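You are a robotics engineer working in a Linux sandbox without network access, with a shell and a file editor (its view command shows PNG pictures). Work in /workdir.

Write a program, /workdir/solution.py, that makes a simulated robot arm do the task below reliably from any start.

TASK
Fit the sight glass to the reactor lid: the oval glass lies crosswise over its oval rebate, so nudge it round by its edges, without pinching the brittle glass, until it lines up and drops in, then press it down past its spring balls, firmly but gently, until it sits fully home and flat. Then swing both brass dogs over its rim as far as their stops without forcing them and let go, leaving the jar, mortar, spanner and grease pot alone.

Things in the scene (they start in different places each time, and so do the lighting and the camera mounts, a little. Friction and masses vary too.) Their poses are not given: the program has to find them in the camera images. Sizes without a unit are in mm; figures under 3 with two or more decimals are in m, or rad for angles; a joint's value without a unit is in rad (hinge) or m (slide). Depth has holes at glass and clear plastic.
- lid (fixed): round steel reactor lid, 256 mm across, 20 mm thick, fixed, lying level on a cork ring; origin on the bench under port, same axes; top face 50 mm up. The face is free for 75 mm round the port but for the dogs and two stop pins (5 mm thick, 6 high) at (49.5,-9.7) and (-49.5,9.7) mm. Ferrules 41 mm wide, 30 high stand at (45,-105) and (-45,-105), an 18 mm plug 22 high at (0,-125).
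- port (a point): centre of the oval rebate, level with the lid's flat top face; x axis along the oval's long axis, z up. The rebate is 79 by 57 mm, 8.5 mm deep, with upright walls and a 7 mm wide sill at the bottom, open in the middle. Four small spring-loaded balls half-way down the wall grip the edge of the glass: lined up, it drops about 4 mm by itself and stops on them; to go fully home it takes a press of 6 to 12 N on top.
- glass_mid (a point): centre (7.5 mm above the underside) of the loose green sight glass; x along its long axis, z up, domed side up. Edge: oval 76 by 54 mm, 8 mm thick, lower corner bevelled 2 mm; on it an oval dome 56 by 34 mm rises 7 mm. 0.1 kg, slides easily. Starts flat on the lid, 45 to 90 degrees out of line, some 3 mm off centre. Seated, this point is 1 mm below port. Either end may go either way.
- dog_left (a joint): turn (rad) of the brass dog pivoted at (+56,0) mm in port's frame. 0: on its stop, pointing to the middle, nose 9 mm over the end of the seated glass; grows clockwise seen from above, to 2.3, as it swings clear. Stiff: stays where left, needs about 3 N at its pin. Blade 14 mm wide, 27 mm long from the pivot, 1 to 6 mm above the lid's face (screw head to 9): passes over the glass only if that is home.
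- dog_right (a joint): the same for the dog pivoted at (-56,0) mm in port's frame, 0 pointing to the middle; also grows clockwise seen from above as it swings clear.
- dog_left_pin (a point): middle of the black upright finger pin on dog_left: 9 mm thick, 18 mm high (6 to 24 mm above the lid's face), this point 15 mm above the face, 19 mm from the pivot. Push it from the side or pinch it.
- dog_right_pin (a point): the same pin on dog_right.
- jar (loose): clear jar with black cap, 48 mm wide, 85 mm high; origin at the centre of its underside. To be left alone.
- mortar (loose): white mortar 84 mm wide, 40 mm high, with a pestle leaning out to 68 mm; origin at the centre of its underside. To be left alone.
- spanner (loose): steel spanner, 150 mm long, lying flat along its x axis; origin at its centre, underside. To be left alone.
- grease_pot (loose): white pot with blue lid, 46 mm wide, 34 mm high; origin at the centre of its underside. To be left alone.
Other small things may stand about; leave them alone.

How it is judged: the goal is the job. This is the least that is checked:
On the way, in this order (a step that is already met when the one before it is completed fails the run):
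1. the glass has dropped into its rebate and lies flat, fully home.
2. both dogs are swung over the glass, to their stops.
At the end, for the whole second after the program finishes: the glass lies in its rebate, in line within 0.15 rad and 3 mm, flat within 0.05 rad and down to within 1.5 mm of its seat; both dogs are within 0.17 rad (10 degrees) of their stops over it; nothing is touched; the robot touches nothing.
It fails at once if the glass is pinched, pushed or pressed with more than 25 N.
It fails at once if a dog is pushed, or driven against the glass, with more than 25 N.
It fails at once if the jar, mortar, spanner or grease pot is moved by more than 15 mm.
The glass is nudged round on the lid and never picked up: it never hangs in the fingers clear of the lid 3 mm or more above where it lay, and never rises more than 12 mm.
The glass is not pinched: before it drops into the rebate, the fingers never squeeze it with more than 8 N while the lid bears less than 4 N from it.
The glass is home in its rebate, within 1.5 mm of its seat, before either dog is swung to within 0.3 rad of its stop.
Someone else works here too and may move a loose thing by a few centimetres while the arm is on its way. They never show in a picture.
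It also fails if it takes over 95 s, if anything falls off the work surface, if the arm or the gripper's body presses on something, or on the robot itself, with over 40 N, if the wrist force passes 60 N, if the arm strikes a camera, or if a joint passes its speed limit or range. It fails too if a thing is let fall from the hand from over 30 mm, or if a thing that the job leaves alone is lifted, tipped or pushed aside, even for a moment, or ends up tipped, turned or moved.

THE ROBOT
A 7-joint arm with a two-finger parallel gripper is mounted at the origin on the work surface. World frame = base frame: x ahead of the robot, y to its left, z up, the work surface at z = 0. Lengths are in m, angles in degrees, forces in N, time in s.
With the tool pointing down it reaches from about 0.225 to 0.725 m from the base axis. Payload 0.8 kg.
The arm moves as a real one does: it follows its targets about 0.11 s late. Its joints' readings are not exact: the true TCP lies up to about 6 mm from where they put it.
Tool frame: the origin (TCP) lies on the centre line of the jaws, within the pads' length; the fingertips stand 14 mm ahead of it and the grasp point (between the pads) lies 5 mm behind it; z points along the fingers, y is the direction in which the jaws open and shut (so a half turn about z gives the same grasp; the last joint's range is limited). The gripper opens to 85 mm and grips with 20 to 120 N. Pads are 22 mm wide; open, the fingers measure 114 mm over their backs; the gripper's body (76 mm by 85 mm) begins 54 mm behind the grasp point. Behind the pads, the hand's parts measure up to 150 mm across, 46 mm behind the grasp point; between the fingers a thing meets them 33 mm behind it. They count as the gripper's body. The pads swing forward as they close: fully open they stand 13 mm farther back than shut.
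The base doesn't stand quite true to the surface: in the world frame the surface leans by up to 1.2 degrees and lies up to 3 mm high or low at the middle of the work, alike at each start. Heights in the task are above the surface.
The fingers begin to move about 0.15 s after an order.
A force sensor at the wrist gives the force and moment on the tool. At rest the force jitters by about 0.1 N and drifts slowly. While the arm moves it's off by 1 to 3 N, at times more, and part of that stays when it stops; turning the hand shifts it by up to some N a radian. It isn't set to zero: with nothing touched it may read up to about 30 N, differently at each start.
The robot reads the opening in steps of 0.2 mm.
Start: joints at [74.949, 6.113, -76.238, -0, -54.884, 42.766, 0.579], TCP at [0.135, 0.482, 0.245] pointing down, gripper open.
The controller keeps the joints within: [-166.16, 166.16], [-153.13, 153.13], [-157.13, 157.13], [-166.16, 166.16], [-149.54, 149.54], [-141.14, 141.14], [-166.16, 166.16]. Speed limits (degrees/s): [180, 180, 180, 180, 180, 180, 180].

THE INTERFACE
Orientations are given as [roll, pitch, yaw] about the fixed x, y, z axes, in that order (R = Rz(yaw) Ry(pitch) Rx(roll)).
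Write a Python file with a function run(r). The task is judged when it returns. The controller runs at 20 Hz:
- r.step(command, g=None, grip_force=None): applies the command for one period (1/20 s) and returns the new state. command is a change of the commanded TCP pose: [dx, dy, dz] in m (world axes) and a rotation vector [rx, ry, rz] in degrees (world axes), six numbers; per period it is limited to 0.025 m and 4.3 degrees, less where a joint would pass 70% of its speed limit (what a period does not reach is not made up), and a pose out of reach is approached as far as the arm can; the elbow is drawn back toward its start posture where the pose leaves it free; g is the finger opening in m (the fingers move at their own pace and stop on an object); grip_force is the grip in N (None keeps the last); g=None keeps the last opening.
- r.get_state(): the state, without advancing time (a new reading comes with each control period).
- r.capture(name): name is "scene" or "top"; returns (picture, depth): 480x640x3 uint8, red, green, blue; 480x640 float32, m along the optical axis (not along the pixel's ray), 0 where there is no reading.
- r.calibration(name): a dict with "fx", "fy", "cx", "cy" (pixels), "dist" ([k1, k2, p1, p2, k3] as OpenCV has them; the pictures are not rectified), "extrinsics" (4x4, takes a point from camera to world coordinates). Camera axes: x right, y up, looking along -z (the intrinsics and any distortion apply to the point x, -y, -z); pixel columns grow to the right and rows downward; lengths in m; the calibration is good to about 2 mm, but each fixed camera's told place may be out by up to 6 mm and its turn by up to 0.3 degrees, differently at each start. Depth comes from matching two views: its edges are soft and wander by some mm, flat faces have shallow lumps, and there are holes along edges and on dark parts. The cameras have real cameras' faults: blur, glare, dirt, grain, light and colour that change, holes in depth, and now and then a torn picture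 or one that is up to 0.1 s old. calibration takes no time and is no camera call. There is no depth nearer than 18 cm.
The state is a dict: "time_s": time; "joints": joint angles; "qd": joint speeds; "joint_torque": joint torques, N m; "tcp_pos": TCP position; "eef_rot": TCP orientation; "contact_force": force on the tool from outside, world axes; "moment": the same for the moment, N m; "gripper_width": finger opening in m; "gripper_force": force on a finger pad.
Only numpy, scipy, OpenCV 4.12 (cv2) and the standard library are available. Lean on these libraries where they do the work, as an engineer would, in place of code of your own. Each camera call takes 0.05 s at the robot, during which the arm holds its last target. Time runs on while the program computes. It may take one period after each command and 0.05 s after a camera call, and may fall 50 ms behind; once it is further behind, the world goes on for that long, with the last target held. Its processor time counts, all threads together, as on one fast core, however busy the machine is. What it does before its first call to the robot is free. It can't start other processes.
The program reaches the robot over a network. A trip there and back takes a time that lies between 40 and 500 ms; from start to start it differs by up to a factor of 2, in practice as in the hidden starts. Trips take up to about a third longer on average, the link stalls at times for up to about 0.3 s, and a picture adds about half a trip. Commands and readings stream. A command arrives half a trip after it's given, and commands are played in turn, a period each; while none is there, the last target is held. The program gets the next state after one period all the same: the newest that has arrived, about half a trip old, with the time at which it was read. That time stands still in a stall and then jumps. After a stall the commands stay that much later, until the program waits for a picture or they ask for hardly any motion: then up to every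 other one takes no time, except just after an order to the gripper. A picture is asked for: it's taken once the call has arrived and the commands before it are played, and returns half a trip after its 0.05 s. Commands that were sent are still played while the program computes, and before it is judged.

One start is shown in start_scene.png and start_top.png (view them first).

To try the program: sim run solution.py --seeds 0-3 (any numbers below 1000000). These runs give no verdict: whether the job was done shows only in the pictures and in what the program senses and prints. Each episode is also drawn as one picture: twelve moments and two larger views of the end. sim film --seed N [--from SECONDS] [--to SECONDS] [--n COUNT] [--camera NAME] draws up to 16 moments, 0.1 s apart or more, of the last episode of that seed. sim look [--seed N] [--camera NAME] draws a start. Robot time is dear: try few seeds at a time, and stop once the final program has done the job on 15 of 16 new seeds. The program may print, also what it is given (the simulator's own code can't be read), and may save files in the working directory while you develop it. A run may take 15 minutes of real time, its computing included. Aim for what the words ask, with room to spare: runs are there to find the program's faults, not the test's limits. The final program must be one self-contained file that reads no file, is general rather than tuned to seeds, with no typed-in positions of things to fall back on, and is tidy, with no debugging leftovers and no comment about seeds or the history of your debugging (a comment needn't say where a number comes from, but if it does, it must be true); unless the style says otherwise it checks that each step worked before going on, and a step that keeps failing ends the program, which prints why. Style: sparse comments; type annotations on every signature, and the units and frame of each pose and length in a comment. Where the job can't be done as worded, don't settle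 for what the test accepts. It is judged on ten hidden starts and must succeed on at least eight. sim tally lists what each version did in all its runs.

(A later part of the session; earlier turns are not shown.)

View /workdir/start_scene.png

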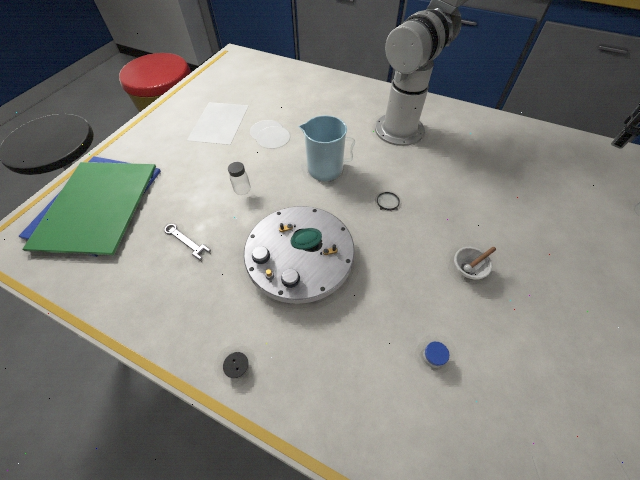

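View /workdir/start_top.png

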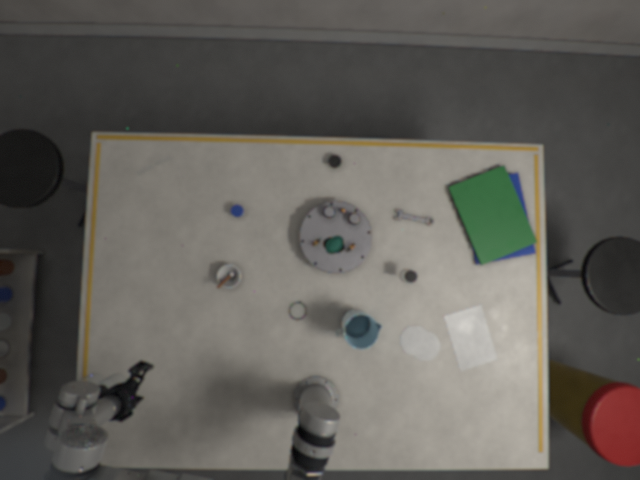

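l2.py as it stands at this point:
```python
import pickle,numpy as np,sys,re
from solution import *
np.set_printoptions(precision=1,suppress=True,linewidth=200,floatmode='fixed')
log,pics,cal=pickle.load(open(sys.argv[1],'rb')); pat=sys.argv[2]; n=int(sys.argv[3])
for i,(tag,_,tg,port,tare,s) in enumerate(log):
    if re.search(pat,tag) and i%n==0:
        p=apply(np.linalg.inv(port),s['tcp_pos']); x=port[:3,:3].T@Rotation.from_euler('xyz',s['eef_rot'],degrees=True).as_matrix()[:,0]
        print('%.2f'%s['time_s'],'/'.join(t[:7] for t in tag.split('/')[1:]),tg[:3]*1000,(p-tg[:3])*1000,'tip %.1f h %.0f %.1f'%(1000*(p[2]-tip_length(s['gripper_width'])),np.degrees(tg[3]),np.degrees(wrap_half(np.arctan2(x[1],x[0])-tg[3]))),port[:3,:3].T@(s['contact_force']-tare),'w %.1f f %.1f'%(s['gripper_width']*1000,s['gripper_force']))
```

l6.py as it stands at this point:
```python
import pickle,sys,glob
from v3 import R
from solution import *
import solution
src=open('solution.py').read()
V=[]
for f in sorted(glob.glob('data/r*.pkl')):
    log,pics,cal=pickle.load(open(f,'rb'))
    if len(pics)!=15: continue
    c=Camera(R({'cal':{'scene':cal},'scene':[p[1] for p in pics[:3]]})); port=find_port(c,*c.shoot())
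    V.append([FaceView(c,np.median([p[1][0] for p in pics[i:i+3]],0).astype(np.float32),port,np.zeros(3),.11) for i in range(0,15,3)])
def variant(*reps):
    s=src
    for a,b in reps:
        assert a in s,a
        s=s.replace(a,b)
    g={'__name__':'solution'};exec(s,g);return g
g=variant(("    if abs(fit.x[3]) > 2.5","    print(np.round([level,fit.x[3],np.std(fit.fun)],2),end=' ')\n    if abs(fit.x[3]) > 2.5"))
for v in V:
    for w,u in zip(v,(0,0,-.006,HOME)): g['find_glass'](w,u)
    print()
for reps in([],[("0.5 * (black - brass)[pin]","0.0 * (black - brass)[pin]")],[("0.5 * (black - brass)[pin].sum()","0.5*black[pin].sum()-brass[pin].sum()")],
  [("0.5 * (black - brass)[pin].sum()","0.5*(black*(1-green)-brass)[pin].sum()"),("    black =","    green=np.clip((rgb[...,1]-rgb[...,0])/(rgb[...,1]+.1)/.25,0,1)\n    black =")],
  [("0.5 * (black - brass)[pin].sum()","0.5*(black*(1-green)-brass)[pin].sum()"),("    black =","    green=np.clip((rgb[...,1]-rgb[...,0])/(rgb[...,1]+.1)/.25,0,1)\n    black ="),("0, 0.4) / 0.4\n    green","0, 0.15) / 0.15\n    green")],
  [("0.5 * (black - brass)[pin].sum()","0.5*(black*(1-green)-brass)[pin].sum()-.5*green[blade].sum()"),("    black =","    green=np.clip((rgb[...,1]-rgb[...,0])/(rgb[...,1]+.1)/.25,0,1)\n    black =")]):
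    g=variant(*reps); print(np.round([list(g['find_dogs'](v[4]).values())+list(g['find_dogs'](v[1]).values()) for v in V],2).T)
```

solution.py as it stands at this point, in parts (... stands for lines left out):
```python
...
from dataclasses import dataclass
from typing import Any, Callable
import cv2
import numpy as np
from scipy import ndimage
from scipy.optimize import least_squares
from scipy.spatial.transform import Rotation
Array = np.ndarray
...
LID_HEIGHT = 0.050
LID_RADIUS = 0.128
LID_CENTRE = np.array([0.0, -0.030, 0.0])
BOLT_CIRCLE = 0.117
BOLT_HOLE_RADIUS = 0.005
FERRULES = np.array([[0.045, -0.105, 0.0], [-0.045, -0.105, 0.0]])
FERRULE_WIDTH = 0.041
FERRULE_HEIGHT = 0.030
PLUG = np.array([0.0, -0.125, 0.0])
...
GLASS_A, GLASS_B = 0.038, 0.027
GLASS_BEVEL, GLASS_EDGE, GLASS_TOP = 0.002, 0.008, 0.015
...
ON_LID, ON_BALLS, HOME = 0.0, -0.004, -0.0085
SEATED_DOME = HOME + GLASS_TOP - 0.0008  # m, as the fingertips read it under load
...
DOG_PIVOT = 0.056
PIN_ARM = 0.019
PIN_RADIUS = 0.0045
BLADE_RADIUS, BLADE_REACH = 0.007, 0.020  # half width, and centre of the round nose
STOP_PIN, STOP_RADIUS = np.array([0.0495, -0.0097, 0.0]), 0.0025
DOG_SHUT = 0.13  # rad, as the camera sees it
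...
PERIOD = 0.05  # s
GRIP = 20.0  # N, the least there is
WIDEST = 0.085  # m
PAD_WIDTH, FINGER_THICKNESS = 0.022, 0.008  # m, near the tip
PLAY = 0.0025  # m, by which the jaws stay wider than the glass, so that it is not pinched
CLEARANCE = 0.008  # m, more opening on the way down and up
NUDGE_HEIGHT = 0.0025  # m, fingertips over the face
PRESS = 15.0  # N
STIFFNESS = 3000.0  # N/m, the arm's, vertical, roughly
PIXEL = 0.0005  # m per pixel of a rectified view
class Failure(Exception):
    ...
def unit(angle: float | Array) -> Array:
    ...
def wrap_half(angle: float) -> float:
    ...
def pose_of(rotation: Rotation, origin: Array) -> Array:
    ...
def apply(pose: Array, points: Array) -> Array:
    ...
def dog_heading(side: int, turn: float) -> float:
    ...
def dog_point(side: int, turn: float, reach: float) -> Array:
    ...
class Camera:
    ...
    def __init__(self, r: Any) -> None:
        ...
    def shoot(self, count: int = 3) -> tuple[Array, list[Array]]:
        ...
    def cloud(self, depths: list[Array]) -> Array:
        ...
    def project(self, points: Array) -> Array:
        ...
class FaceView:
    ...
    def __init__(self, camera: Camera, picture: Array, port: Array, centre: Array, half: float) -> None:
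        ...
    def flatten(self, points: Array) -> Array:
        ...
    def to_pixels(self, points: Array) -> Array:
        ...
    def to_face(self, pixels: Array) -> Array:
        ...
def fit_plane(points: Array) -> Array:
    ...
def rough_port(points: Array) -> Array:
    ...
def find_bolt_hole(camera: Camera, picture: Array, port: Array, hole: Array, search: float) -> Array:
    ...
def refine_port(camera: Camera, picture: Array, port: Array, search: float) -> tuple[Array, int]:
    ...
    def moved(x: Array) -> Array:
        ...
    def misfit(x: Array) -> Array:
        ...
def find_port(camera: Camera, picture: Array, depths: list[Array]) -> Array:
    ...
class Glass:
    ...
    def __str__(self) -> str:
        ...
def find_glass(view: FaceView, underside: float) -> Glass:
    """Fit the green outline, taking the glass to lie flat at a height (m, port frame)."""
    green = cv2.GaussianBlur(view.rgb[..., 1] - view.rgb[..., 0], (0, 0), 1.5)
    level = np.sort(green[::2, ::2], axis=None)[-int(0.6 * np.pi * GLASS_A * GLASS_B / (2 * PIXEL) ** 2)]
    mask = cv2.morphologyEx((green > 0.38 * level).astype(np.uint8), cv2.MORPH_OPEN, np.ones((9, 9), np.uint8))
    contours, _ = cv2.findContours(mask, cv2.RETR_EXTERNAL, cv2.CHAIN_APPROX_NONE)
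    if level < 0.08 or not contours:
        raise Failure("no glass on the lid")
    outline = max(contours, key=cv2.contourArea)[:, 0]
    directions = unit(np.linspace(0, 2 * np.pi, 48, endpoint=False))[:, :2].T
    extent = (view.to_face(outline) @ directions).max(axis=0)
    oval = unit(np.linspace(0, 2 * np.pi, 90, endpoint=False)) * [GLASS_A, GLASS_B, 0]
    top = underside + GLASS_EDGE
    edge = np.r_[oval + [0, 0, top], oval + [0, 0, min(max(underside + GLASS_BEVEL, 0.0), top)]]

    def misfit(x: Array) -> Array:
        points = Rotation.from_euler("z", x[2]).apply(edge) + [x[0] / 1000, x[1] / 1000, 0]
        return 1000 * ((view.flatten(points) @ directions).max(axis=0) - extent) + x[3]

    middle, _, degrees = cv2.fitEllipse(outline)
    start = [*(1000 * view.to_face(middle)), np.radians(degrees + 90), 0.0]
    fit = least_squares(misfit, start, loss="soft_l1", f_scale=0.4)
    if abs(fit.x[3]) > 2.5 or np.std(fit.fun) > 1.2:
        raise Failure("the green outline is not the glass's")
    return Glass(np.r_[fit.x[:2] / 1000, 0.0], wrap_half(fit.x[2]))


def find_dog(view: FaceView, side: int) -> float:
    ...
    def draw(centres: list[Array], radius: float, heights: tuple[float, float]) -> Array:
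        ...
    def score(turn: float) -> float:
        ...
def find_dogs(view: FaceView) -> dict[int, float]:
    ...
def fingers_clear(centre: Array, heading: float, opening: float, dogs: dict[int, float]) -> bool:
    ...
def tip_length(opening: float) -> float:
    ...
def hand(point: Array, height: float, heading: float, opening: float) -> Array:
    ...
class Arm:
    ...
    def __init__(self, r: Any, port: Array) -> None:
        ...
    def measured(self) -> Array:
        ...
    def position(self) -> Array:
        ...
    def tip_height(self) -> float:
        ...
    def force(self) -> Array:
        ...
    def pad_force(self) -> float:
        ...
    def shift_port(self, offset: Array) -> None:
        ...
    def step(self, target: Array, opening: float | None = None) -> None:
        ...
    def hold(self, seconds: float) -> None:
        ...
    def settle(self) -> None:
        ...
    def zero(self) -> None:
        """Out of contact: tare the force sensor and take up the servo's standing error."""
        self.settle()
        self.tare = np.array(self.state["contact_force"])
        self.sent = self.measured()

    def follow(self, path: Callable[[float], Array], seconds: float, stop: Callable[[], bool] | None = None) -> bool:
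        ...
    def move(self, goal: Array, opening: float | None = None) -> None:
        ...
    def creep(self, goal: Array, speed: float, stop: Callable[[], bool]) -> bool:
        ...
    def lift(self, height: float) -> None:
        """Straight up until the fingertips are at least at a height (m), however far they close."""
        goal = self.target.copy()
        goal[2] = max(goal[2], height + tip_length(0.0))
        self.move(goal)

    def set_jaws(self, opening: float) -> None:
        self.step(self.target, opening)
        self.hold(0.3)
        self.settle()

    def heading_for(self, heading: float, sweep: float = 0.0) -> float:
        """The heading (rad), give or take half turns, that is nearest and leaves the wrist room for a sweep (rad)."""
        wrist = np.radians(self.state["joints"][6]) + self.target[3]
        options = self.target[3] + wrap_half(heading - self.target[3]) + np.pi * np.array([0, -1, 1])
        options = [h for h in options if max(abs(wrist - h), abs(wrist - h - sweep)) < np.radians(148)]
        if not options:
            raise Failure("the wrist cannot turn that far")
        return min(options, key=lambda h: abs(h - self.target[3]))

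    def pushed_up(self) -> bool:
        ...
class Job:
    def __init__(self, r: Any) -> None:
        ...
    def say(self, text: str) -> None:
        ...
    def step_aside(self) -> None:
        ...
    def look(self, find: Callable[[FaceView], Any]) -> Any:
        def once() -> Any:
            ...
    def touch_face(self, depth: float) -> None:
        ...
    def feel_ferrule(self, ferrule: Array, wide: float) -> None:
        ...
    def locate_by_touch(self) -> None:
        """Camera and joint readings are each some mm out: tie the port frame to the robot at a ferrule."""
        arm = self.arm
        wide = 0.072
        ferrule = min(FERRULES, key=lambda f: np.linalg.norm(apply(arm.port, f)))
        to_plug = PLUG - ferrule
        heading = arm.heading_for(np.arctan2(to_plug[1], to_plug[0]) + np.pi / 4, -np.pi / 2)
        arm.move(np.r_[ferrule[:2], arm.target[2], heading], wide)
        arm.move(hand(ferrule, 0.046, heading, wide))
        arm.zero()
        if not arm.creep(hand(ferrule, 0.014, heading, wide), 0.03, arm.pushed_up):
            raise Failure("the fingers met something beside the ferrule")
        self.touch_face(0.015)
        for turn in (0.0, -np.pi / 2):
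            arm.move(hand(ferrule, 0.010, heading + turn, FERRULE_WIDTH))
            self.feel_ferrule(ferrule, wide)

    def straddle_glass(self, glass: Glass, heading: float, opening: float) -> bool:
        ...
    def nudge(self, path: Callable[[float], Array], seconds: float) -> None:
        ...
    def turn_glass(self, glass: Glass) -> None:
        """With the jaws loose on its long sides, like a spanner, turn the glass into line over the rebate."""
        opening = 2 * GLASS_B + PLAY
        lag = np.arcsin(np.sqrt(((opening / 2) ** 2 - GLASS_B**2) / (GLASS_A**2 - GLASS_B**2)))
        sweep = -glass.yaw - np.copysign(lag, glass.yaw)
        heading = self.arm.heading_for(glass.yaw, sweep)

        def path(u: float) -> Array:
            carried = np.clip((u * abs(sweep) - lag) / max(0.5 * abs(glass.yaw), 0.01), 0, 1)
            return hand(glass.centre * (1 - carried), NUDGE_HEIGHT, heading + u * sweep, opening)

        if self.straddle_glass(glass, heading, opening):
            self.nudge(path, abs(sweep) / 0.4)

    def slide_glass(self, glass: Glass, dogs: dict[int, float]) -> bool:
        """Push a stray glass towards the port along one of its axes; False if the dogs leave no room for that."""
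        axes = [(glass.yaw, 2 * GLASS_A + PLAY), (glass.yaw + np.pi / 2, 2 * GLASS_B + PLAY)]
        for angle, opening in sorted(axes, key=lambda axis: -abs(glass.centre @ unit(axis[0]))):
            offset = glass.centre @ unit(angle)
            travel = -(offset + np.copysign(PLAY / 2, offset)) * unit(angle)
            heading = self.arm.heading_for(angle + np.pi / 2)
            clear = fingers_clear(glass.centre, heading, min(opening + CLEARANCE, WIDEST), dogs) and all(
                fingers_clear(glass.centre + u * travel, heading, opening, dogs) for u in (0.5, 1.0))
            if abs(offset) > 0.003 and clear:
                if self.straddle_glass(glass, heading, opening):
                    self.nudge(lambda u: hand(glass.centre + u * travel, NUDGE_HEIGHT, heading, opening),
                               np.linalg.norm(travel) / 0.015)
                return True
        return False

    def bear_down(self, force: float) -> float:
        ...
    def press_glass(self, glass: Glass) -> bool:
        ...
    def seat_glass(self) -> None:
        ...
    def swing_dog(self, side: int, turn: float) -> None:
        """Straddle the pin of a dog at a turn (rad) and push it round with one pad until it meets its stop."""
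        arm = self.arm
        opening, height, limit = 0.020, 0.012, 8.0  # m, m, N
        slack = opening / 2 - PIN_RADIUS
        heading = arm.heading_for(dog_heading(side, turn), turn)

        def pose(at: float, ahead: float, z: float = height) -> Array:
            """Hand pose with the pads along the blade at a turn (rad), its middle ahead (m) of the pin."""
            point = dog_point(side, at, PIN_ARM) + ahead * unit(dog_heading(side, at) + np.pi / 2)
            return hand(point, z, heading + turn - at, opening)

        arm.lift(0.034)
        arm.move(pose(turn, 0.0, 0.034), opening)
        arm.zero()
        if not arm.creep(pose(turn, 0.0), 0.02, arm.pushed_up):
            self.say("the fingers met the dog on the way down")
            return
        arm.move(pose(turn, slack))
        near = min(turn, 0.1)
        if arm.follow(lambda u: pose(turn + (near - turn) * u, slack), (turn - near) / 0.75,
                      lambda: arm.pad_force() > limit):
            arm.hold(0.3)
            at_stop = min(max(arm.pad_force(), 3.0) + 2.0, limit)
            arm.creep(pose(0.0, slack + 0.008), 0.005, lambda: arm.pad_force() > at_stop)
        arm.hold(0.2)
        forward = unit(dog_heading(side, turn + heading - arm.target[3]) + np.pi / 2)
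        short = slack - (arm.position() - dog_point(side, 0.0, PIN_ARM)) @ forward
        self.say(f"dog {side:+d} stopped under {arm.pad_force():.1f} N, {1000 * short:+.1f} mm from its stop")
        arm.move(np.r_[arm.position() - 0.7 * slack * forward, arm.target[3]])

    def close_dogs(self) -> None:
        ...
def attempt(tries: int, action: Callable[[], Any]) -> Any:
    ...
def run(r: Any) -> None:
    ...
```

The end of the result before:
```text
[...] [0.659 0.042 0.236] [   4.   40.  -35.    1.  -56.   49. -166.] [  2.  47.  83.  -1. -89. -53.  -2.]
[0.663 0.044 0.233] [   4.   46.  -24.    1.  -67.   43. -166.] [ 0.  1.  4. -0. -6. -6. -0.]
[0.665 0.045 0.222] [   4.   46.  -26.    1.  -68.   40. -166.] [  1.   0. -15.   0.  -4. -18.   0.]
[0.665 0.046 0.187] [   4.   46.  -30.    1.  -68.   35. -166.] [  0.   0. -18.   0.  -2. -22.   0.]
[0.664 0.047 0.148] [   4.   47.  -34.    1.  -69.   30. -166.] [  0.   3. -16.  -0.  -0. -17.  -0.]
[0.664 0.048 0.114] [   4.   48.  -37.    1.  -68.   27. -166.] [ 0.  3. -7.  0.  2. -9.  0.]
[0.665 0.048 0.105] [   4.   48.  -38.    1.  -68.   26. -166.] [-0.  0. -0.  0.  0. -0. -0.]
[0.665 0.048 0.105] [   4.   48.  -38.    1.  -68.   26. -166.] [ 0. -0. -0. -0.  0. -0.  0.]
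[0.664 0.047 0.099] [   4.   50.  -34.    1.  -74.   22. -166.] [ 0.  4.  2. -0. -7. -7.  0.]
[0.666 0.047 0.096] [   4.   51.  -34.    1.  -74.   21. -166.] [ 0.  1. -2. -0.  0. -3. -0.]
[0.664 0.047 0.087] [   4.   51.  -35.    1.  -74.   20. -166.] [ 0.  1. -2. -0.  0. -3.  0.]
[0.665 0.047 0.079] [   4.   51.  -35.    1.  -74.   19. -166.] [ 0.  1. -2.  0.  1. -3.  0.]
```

```bash
cd /workdir; python3 - <<'E'
s=open('solution.py').read()
def rep(a,b):
    global s
    assert s.count(a)==1,a
    s=s.replace(a,b)
rep('''    def heading_for(self, heading: float, sweep: float = 0.0) -> float:
        """The heading (rad), give or take half turns, that is nearest and leaves the wrist room for a sweep (rad)."""
        wrist = np.radians(self.state["joints"][6]) + self.target[3]
''','''    def heading_for(self, point: Array, heading: float, sweep: float = 0.0) -> float:
        """The nearest of a heading (rad) and its half turns that leaves the wrist room
        for a sweep (rad) over a point (m, port frame)."""
        here, there = self.state["tcp_pos"], apply(self.port, point)
        base_swing = np.arctan2(there[1], there[0]) - np.arctan2(here[1], here[0])
        wrist = np.radians(self.state["joints"][6]) + base_swing + self.target[3]
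''')
rep("arm.heading_for(np.arctan2","arm.heading_for(ferrule, np.arctan2")
rep("heading_for(glass.yaw, sweep)","heading_for(glass.centre, glass.yaw, sweep)")
rep("heading_for(angle + np.pi / 2)","heading_for(glass.centre, angle + np.pi / 2)")
rep("heading_for(dog_heading(side, turn), turn)","heading_for(dog_point(side, turn, 0.0), dog_heading(side, turn), turn)")
rep('''        self.settle()
        self.tare = np.array(self.state["contact_force"])
        self.sent = self.measured()
''','''        goal = self.target
        for _ in range(2):
            self.settle()
            self.sent = self.measured()
            if np.linalg.norm(self.position() - goal[:3]) < 0.005:
                self.tare = np.array(self.state["contact_force"])
                return
            self.target = np.r_[self.position(), goal[3]]
            self.move(goal)
        raise Failure("the arm does not reach its target")
''')
rep("level < 0.08","level < 0.04")
open('solution.py','w').write(s)
E
python3 - <<'E'
s=open('l6.py').read()
s=s[:s.index("g=variant((\"    if abs")]+'''
for h in("(0.001, 0.006))","(0.004, 0.006))","(0.006, 0.006))"):
    g=variant(("(0.001, 0.006))",h)); print(np.round([list(g['find_dogs'](v[4]).values())+list(g['find_dogs'](v[1]).values()) for v in V],2).T)
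'''
exec(s)
E
cat > stray.txt <<'E'

_seat=Job.seat_glass
def seat(self):
    k=int(abs(self.camera.pose[0,3])*1e6%1e5)
    self.step_aside(); g=self.look(lambda v:find_glass(v,0))
    mode=MODES[k]
    if mode[0]=='off':
        import __main__
        op=2*GLASS_B+PLAY; sweep=-g.yaw-np.copysign(.31,g.yaw); h=self.arm.heading_for(g.centre,g.yaw,sweep)
        a=g.yaw if mode[1]*np.cos(g.yaw)>0 else g.yaw+np.pi
        tr=(abs(mode[1])+.00125-g.centre@unit(a))*unit(a); h2=self.arm.heading_for(g.centre,a+np.pi/2)
        self.straddle_glass(g,h2,.0785); self.nudge(lambda u:hand(g.centre+u*tr,NUDGE_HEIGHT,h2,.0785),.8)
        self.step_aside(); g=self.look(lambda v:find_glass(v,0)); print('HARNESS',g)
        h=self.arm.heading_for(g.centre,g.yaw,sweep); end=np.array([mode[1],0,0])
        self.straddle_glass(g,h,op); self.nudge(lambda u:hand(g.centre*(1-u)+end*u,NUDGE_HEIGHT,h+u*sweep,op),3)
    else:
        op=2*GLASS_B+PLAY; h=self.arm.heading_for(g.centre,g.yaw)
        self.straddle_glass(g,h,op)
        tr=np.array([mode[1],mode[2],0]); self.arm.hold(.1)
        for w in np.linspace(op,.0532,8): self.arm.step(self.arm.target,w)
        self.arm.hold(.4); self.arm.follow(lambda u:hand(g.centre+u*tr,NUDGE_HEIGHT,h,op),1.5); self.arm.hold(.3); self.arm.step(self.arm.target,.064); self.arm.hold(.4)
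    print('HARNESS over',self.arm.state['time_s']); _seat(self)
Job.seat_glass=seat
Job.close_dogs=lambda self:(self.step_aside(),print(self.look(lambda v:find_glass(v,HOME))))
MODES={4654:('off',.006),588:('off',-.007),29131:('move',.003,.028),12269:('move',-.012,-.022)}
E
cat solution.py stray.txt wrap.txt > dev.py; sim run dev.py --seeds 8-10;  sim run dev.py --seeds 4
```

```text
[[ 0.08  0.06  0.08  0.06  0.08  0.06  0.08  0.06]
 [-0.12 -0.08 -0.08 -0.1  -0.1  -0.1  -0.12 -0.1 ]
 [ 2.14  1.92  1.92  1.9   2.    2.16  2.14  2.12]
 [ 2.22  2.16  2.34  2.1   2.3   2.1   2.26  1.98]]
[[ 0.08  0.    0.02  0.02  0.04  0.02  0.08  0.02]
 [-0.1  -0.06 -0.04 -0.02 -0.06 -0.08 -0.08 -0.02]
 [ 2.2   1.96  1.92  1.9   2.04  2.2   2.2   2.16]
 [ 2.22  2.14  2.28  2.06  2.26  2.04  2.14  1.94]]
[[ 0.06 -0.02  0.02  0.    0.04  0.02  0.08  0.02]
 [-0.08  0.02  0.02  0.   -0.04 -0.08 -0.06 -0.02]
 [ 2.2   1.96  1.92  1.9   2.04  2.2   2.24  2.16]
 [ 2.16  2.12  2.2   2.06  2.24  2.08  2.1   1.94]]
seed 8: ran (43.58 s)
  peaks (forces smoothed over 0.04 s; joint_speed as a share of its limit): {'wrist_N': 12.24, 'joint_speed': 0.43}
  printed:
      8.9 s  lid's face felt, -1.7 mm
     11.8 s  ferrule felt, +2.2 mm
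     15.9 s  ferrule felt, -5.5 mm
    HARNESS over 28.2
     30.0 s  glass loose: (+4.7, +27.2) mm, +79 degrees
    trying again: no glass on the lid
    trying again: no glass on the lid
    stopped: no glass on the lid
    data/r29131.pkl
seed 9: ran (60.57 s, 0.06 s of it while the program computed)
  peaks (forces smoothed over 0.04 s; joint_speed as a share of its limit): {'wrist_N': 14.87, 'joint_speed': 0.43}
  printed:
      9.2 s  lid's face felt, -3.5 mm
     11.8 s  ferrule felt, -0.2 mm
     15.8 s  ferrule felt, +1.7 mm
    HARNESS (+5.9, -3.1) mm, -52 degrees
    HARNESS over 37.1917
     39.1 s  glass in line: (+5.0, -0.5) mm, -8 degrees
     42.2 s  lid's face felt, +1.3 mm
     46.0 s  dome met 4.0 mm above home
     47.9 s  pressed with 14.2 N, dome +3.7 mm from home
     56.9 s  pressed with 14.2 N, dome -0.4 mm from home
    (+0.5, -0.4) mm, -3 degrees
     58.7 s  done
    data/r4654.pkl
seed 10: ran (63.17 s)
  peaks (forces smoothed over 0.04 s; joint_speed as a share of its limit): {'wrist_N': 14.57, 'joint_speed': 0.44}
  printed:
      9.9 s  lid's face felt, -4.1 mm
     12.6 s  ferrule felt, +2.3 mm
     16.8 s  ferrule felt, -2.2 mm
    HARNESS (-3.9, +4.4) mm, -60 degrees
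    HARNESS over 38.85
     40.8 s  glass loose: (-2.7, -1.9) mm, -12 degrees
     50.0 s  glass in line: (+0.9, -1.2) mm, +1 degrees
     53.3 s  lid's face felt, +0.7 mm
     57.4 s  dome met -0.0 mm above home
     59.6 s  pressed with 14.3 N, dome -0.4 mm from home
    (+0.3, -0.2) mm, +1 degrees
     61.4 s  done
    data/r588.pkl
seed 8 drawn, picture: /workdir/pics/film_23_8.png
seed 9 drawn, picture: /workdir/pics/film_23_9.png
seed 10 drawn, picture: /workdir/pics/film_23_10.png
3 run
seed 4: ran (43.68 s)
  peaks (forces smoothed over 0.04 s; joint_speed as a share of its limit): {'wrist_N': 6.86, 'joint_speed': 0.43}
  printed:
     10.0 s  lid's face felt, -7.2 mm
     12.6 s  ferrule felt, -3.1 mm
     16.9 s  ferrule felt, +2.5 mm
    HARNESS over 27.95
     29.9 s  glass loose: (-12.1, -22.7) mm, +60 degrees
    trying again: no glass on the lid
    trying again: no glass on the lid
    stopped: no glass on the lid
    data/r12269.pkl
seed 4 drawn, picture: /workdir/pics/film_24_4.png
1 run
```

```bash
cd /workdir; python3 - <<'E'
import pickle,cv2,numpy as np
rows=[]
for f in('r29131','r12269'):
    log,pics,cal=pickle.load(open(f'data/{f}.pkl','rb'))
    rows.append(np.hstack([cv2.resize(pics[i][1][0][130:330,220:440,::-1],None,fx=2.8,fy=2.8,interpolation=cv2.INTER_CUBIC) for i in(4,7,10)]))
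cv2.imwrite('a.png',np.vstack(rows))
E
python3 l2.py data/r29131.pkl slide 5; python3 l2.py data/r4654.pkl 'press_glass/(bear|creep|move)' 6 | tail -38
```

View /workdir/a.png

```text
30.72 seat_gl/slide_g/straddl/move/follow [ 1.0 59.7 98.5] [0.1 0.4 0.4] tip 90.8 h -103 0.8 [ 0.1 -0.3 -0.1] w 64.0 f 0.0
30.97 seat_gl/slide_g/straddl/move/follow [ 1.4 56.6 93.2] [-0.2  3.3  3.8] tip 95.9 h -112 5.1 [0.6 0.1 0.1] w 84.9 f 0.0
31.22 seat_gl/slide_g/straddl/move/follow [ 2.0 51.1 83.9] [-0.8  5.5  4.8] tip 87.7 h -127 8.4 [0.5 0.1 0.2] w 85.1 f 0.0
31.46 seat_gl/slide_g/straddl/move/follow [ 2.7 44.3 72.5] [-0.9  6.3  6.0] tip 77.4 h -145 10.6 [-0.8 -0.7 -0.3] w 85.1 f 0.0
31.72 seat_gl/slide_g/straddl/move/follow [ 3.5 37.4 60.9] [-0.8  6.2  5.3] tip 65.1 h -164 9.9 [ 0.5 -0.8  0.5] w 85.1 f 0.0
31.97 seat_gl/slide_g/straddl/move/follow [ 4.2 31.6 51.0] [-0.8  5.6  4.0] tip 53.9 h -179 8.1 [ 1.5 -1.3 -0.5] w 85.1 f 0.0
32.22 seat_gl/slide_g/straddl/move/follow [ 4.6 27.9 44.8] [-0.6  4.4  1.7] tip 45.4 h -189 4.7 [-0.2 -1.6  0.8] w 85.1 f 0.0
32.47 seat_gl/slide_g/straddl/move/follow [ 4.7 27.2 43.1] [-0.5  2.7 -0.5] tip 41.5 h -191 0.4 [ 0.3 -1.1 -0.2] w 85.1 f 0.0
32.72 seat_gl/slide_g/straddl/move/follow [ 4.7 27.2 31.8] [-0.2 -1.5  8.3] tip 39.0 h -191 -0.0 [-0.3 -2.0  1.0] w 85.1 f 0.0
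33.14 seat_gl/slide_g/straddl/zero/settle/hold [ 4.7 27.2 27.6] [-0.0 -0.5  0.4] tip 26.9 h -191 0.0 [ 0.6 -1.6  0.3] w 85.1 f 0.0
33.39 seat_gl/slide_g/straddl/creep/follow [ 4.7 27.2 26.9] [-0.0 -0.1  0.8] tip 26.6 h -191 0.0 [ 0.1 -0.1 -0.1] w 85.1 f 0.0
33.63 seat_gl/slide_g/straddl/creep/follow [ 4.7 27.2 23.2] [-0.0  0.1  2.3] tip 24.4 h -191 0.0 [-0.3 -0.3  0.1] w 85.1 f 0.0
33.89 seat_gl/slide_g/straddl/creep/follow [ 4.7 27.2 19.5] [-0.1  0.2  1.9] tip 20.3 h -191 0.0 [-0.4 -0.3  0.0] w 85.1 f 0.0
34.14 seat_gl/slide_g/straddl/creep/follow [ 4.7 27.2 15.8] [-0.1  0.2  1.9] tip 16.6 h -191 -0.0 [-0.4 -0.3  0.1] w 85.1 f 0.0
34.39 seat_gl/slide_g/straddl/creep/follow [ 4.7 27.2 12.0] [-0.1  0.2  1.9] tip 12.9 h -191 -0.0 [-0.1 -0.4 -0.2] w 85.1 f 0.0
34.64 seat_gl/slide_g/straddl/creep/follow [ 4.7 27.2  8.3] [0.0 0.2 1.9] tip 9.1 h -191 -0.0 [ 0.1 -0.3 -0.1] w 85.1 f 0.0
35.06 seat_gl/slide_g/straddl/zero/settle/hold [ 4.7 27.2  6.1] [-0.0  0.2 -0.1] tip 4.9 h -191 -0.0 [-0.3 -0.2  0.2] w 85.1 f 0.0
35.30 seat_gl/slide_g/straddl [ 4.7 27.2  6.1] [-0.0  0.1 -0.1] tip 5.0 h -191 -0.0 [-0.1 -0.2  0.2] w 85.1 f 0.0
35.56 seat_gl/slide_g/straddl [ 4.7 27.2  6.1] [ 0.1  0.2 -0.1] tip 4.3 h -191 -0.0 [-0.3 -0.2  0.0] w 83.7 f 0.0
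35.98 seat_gl/slide_g/straddl/settle/hold [ 4.7 27.2  6.1] [ 0.2  0.2 -0.1] tip 2.4 h -191 0.0 [-0.2 -0.2  0.0] w 78.5 f 0.0
36.23 seat_gl/slide_g/nudge/follow [ 4.5 26.5  6.1] [ 0.3  0.9 -0.2] tip 2.3 h -191 0.0 [-0.1 -0.1 -0.0] w 78.5 f 0.0
36.48 seat_gl/slide_g/nudge/follow [ 3.8 22.9  6.1] [ 0.9  2.4 -0.4] tip 2.1 h -191 0.0 [-0.0  0.3 -0.3] w 78.5 f 0.1
36.73 seat_gl/slide_g/nudge/follow [ 3.1 19.3  6.1] [ 1.1  1.9 -0.1] tip 2.4 h -191 0.1 [-0.2 -0.0  0.1] w 78.5 f 0.1
36.98 seat_gl/slide_g/nudge/follow [ 2.3 15.6  6.1] [0.7 1.9 0.0] tip 2.5 h -191 0.0 [-0.1  0.4  0.2] w 78.5 f 0.1
37.23 seat_gl/slide_g/nudge/follow [ 1.6 12.0  6.1] [0.5 1.7 0.1] tip 2.6 h -191 0.0 [-0.5  0.5  0.0] w 78.5 f 0.0
37.48 seat_gl/slide_g/nudge/follow [0.9 8.4 6.1] [0.5 1.8 0.0] tip 2.5 h -191 0.0 [-0.3  0.0 -0.0] w 78.5 f 0.0
37.72 seat_gl/slide_g/nudge/follow [0.2 4.7 6.1] [0.6 2.1 0.1] tip 2.5 h -191 0.0 [-0.0 -0.3 -0.5] w 78.5 f 0.0
37.98 seat_gl/slide_g/nudge/follow [-0.5  1.1  6.1] [0.5 1.9 0.0] tip 2.5 h -191 0.0 [ 0.2 -0.1 -0.1] w 78.5 f 0.0
38.23 seat_gl/slide_g/nudge/hold [-1.0 -1.1  6.1] [0.2 0.4 0.0] tip 2.5 h -191 0.0 [-0.2 -0.1 -0.4] w 78.5 f 0.0
38.48 seat_gl/slide_g/nudge/hold [-1.0 -1.1  6.1] [ 0.1 -0.1  0.1] tip 2.6 h -191 0.0 [-0.1  0.1  0.0] w 78.5 f 0.0
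38.73 seat_gl/slide_g/nudge/hold [-1.0 -1.1  6.1] [ 0.1 -0.2  0.2] tip 5.1 h -191 0.0 [-0.1 -0.1 -0.1] w 84.9 f 0.0
45.18 seat_gl/press_g/creep/follow [ 0.0  0.0 25.4] [-0.1 -0.4  1.1] tip 12.4 h 17 0.0 [-0.4 -0.1  0.1] w 0.0 f 0.0
45.48 seat_gl/press_g/creep/follow [ 0.0  0.0 23.3] [-0.2 -0.3  1.0] tip 10.3 h 17 0.0 [-0.0 -0.3  0.3] w 0.0 f 0.0
46.08 seat_gl/press_g/bear_do [ 0.0  0.0 21.9] [-0.3 -0.6  1.8] tip 9.7 h 17 0.0 [0.4 1.5 6.4] w -0.0 f 3.1
46.38 seat_gl/press_g/bear_do [ 0.0  0.0 20.7] [-0.3 -0.6  2.9] tip 9.6 h 17 0.0 [0.6 2.0 8.2] w -0.0 f 4.0
46.68 seat_gl/press_g/bear_do [ 0.0  0.0 19.8] [-0.4 -0.7  3.7] tip 9.5 h 17 0.0 [ 0.7  2.8 10.6] w -0.0 f 5.2
46.98 seat_gl/press_g/bear_do [ 0.0  0.0 19.3] [-0.5 -0.8  4.2] tip 9.5 h 17 0.0 [ 0.7  3.1 11.9] w -0.0 f 5.9
47.28 seat_gl/press_g/bear_do [ 0.0  0.0 18.9] [-0.5 -0.8  4.6] tip 9.5 h 17 0.0 [ 0.8  3.4 13.1] w -0.0 f 6.5
47.58 seat_gl/press_g/bear_do [ 0.0  0.0 18.6] [-0.5 -0.8  4.8] tip 9.4 h 17 0.0 [ 0.9  3.5 13.8] w -0.0 f 6.8
47.88 seat_gl/press_g/bear_do [ 0.0  0.0 18.5] [-0.5 -0.8  5.0] tip 9.4 h 17 0.0 [ 1.0  3.7 14.2] w -0.0 f 7.0
48.17 seat_gl/press_g/bear_do [ 0.0  0.0 19.7] [-0.5 -0.8  3.7] tip 9.4 h 17 0.0 [ 0.9  3.6 14.3] w -0.0 f 7.1
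48.48 seat_gl/press_g/bear_do [ 0.0  0.0 21.2] [-0.5 -0.8  2.2] tip 9.4 h 17 0.0 [ 0.9  3.5 14.1] w -0.0 f 7.0
48.77 seat_gl/press_g/bear_do [ 0.0  0.0 22.7] [-0.5 -0.7  0.8] tip 9.5 h 17 0.0 [ 0.7  2.9 12.0] w -0.0 f 5.9
49.08 seat_gl/press_g/bear_do [ 0.0  0.0 23.9] [-0.4 -0.7 -0.3] tip 9.6 h 17 0.0 [0.3 1.7 9.2] w -0.0 f 4.5
49.38 seat_gl/press_g/bear_do [ 0.0  0.0 24.7] [-0.4 -0.6 -1.0] tip 9.7 h 17 0.0 [0.1 1.1 7.0] w -0.0 f 3.4
49.68 seat_gl/press_g/bear_do [ 0.0  0.0 25.2] [-0.4 -0.6 -1.5] tip 9.7 h 17 0.0 [-0.0  0.8  5.7] w -0.0 f 2.8
49.98 seat_gl/press_g/bear_do [ 0.0  0.0 25.5] [-0.4 -0.5 -1.7] tip 9.8 h 17 0.0 [-0.3  0.0  3.7] w -0.0 f 1.7
50.28 seat_gl/press_g/bear_do [ 0.0  0.0 25.5] [ 0.1  0.8 -1.3] tip 10.2 h 17 0.0 [ 0.1 -0.2  0.3] w 0.0 f 0.0
50.58 seat_gl/press_g/bear_do [ 0.0  0.0 25.1] [-0.0  0.2  0.0] tip 11.1 h 17 0.0 [ 0.0 -0.1  0.2] w 0.0 f 0.0
50.88 seat_gl/press_g/bear_do [ 0.0  0.0 24.7] [0.0 0.2 0.4] tip 11.1 h 17 0.0 [ 0.1 -0.2  0.0] w 0.0 f 0.0
51.18 seat_gl/press_g/bear_do [ 0.0  0.0 24.3] [-0.1 -0.1  0.8] tip 11.1 h 17 0.0 [-0.1 -0.2  0.3] w 0.0 f 0.0
51.48 seat_gl/press_g/bear_do [ 0.0  0.0 23.8] [-0.3 -0.7  1.3] tip 11.1 h 17 0.0 [ 0.1 -0.1  0.1] w 0.0 f 0.0
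51.78 seat_gl/press_g/bear_do [ 0.0  0.0 23.4] [-0.3 -0.8  1.1] tip 10.5 h 17 0.0 [ 0.2 -0.0  0.0] w 0.0 f 0.0
52.08 seat_gl/press_g/bear_do [ 0.0  0.0 23.0] [-0.4 -0.9  1.0] tip 10.0 h 17 0.0 [-0.1 -0.1  1.0] w 0.0 f 0.4
52.38 seat_gl/press_g/bear_do [ 0.0  0.0 22.8] [-0.4 -1.0  1.0] tip 9.9 h 17 0.0 [-0.0 -0.1  3.0] w 0.0 f 1.4
52.68 seat_gl/press_g/creep/follow [-0.9  0.1 22.8] [ 0.5 -1.1  0.9] tip 9.8 h 17 0.0 [ 0.1 -0.1  4.8] w -0.0 f 2.2
52.98 seat_gl/press_g/creep/follow [-2.6  0.3 22.8] [ 2.0 -1.2  0.8] tip 9.7 h 17 0.1 [ 1.6 -0.2  6.3] w 0.0 f 3.1
53.28 seat_gl/press_g/creep/follow [-4.3  0.5 22.8] [ 3.1 -1.3  0.7] tip 9.5 h 17 0.2 [ 3.0 -0.7  7.2] w 0.0 f 3.6
53.88 seat_gl/press_g/move [-6.0  0.6 22.8] [ 1.2 -0.3 -1.0] tip 7.9 h 17 0.2 [-1.2  0.4  3.0] w 0.0 f 0.9
54.18 seat_gl/press_g/bear_do [-3.6 -0.8 22.6] [-2.2  1.8 -1.2] tip 7.3 h 17 -0.1 [ 0.3 -0.1 -0.2] w 0.0 f 0.0
54.48 seat_gl/press_g/bear_do [-3.6 -0.8 21.1] [-0.6  0.7  0.7] tip 7.8 h 17 0.0 [ 0.0 -0.1  0.0] w 0.0 f 0.0
54.78 seat_gl/press_g/bear_do [-3.6 -0.8 19.6] [-0.6 -0.6  1.4] tip 7.0 h 17 0.0 [-0.1  0.0  0.0] w 0.0 f 0.0
55.08 seat_gl/press_g/bear_do [-3.6 -0.8 18.1] [-0.4 -0.8  1.6] tip 5.7 h 17 0.0 [0.1 0.1 0.9] w 0.0 f 0.3
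55.38 seat_gl/press_g/bear_do [-3.6 -0.8 16.6] [-0.4 -0.8  2.8] tip 5.4 h 17 0.0 [0.6 1.5 7.4] w 0.0 f 3.7
55.68 seat_gl/press_g/bear_do [-3.6 -0.8 15.6] [-0.4 -0.8  3.8] tip 5.4 h 17 0.0 [ 1.0  2.3 10.2] w 0.0 f 5.1
55.98 seat_gl/press_g/bear_do [-3.6 -0.8 15.0] [-0.4 -0.8  4.3] tip 5.3 h 17 0.0 [ 1.0  2.7 11.9] w 0.0 f 5.9
56.27 seat_gl/press_g/bear_do [-3.6 -0.8 14.6] [-0.4 -0.8  4.7] tip 5.3 h 17 0.0 [ 1.2  3.1 13.1] w 0.0 f 6.5
56.58 seat_gl/press_g/bear_do [-3.6 -0.8 14.3] [-0.4 -0.8  5.0] tip 5.3 h 17 0.0 [ 1.3  3.4 13.7] w 0.0 f 6.9
56.88 seat_gl/press_g/bear_do [-3.6 -0.8 14.2] [-0.4 -0.8  5.1] tip 5.3 h 17 0.0 [ 1.3  3.6 14.2] w 0.0 f 7.1
```

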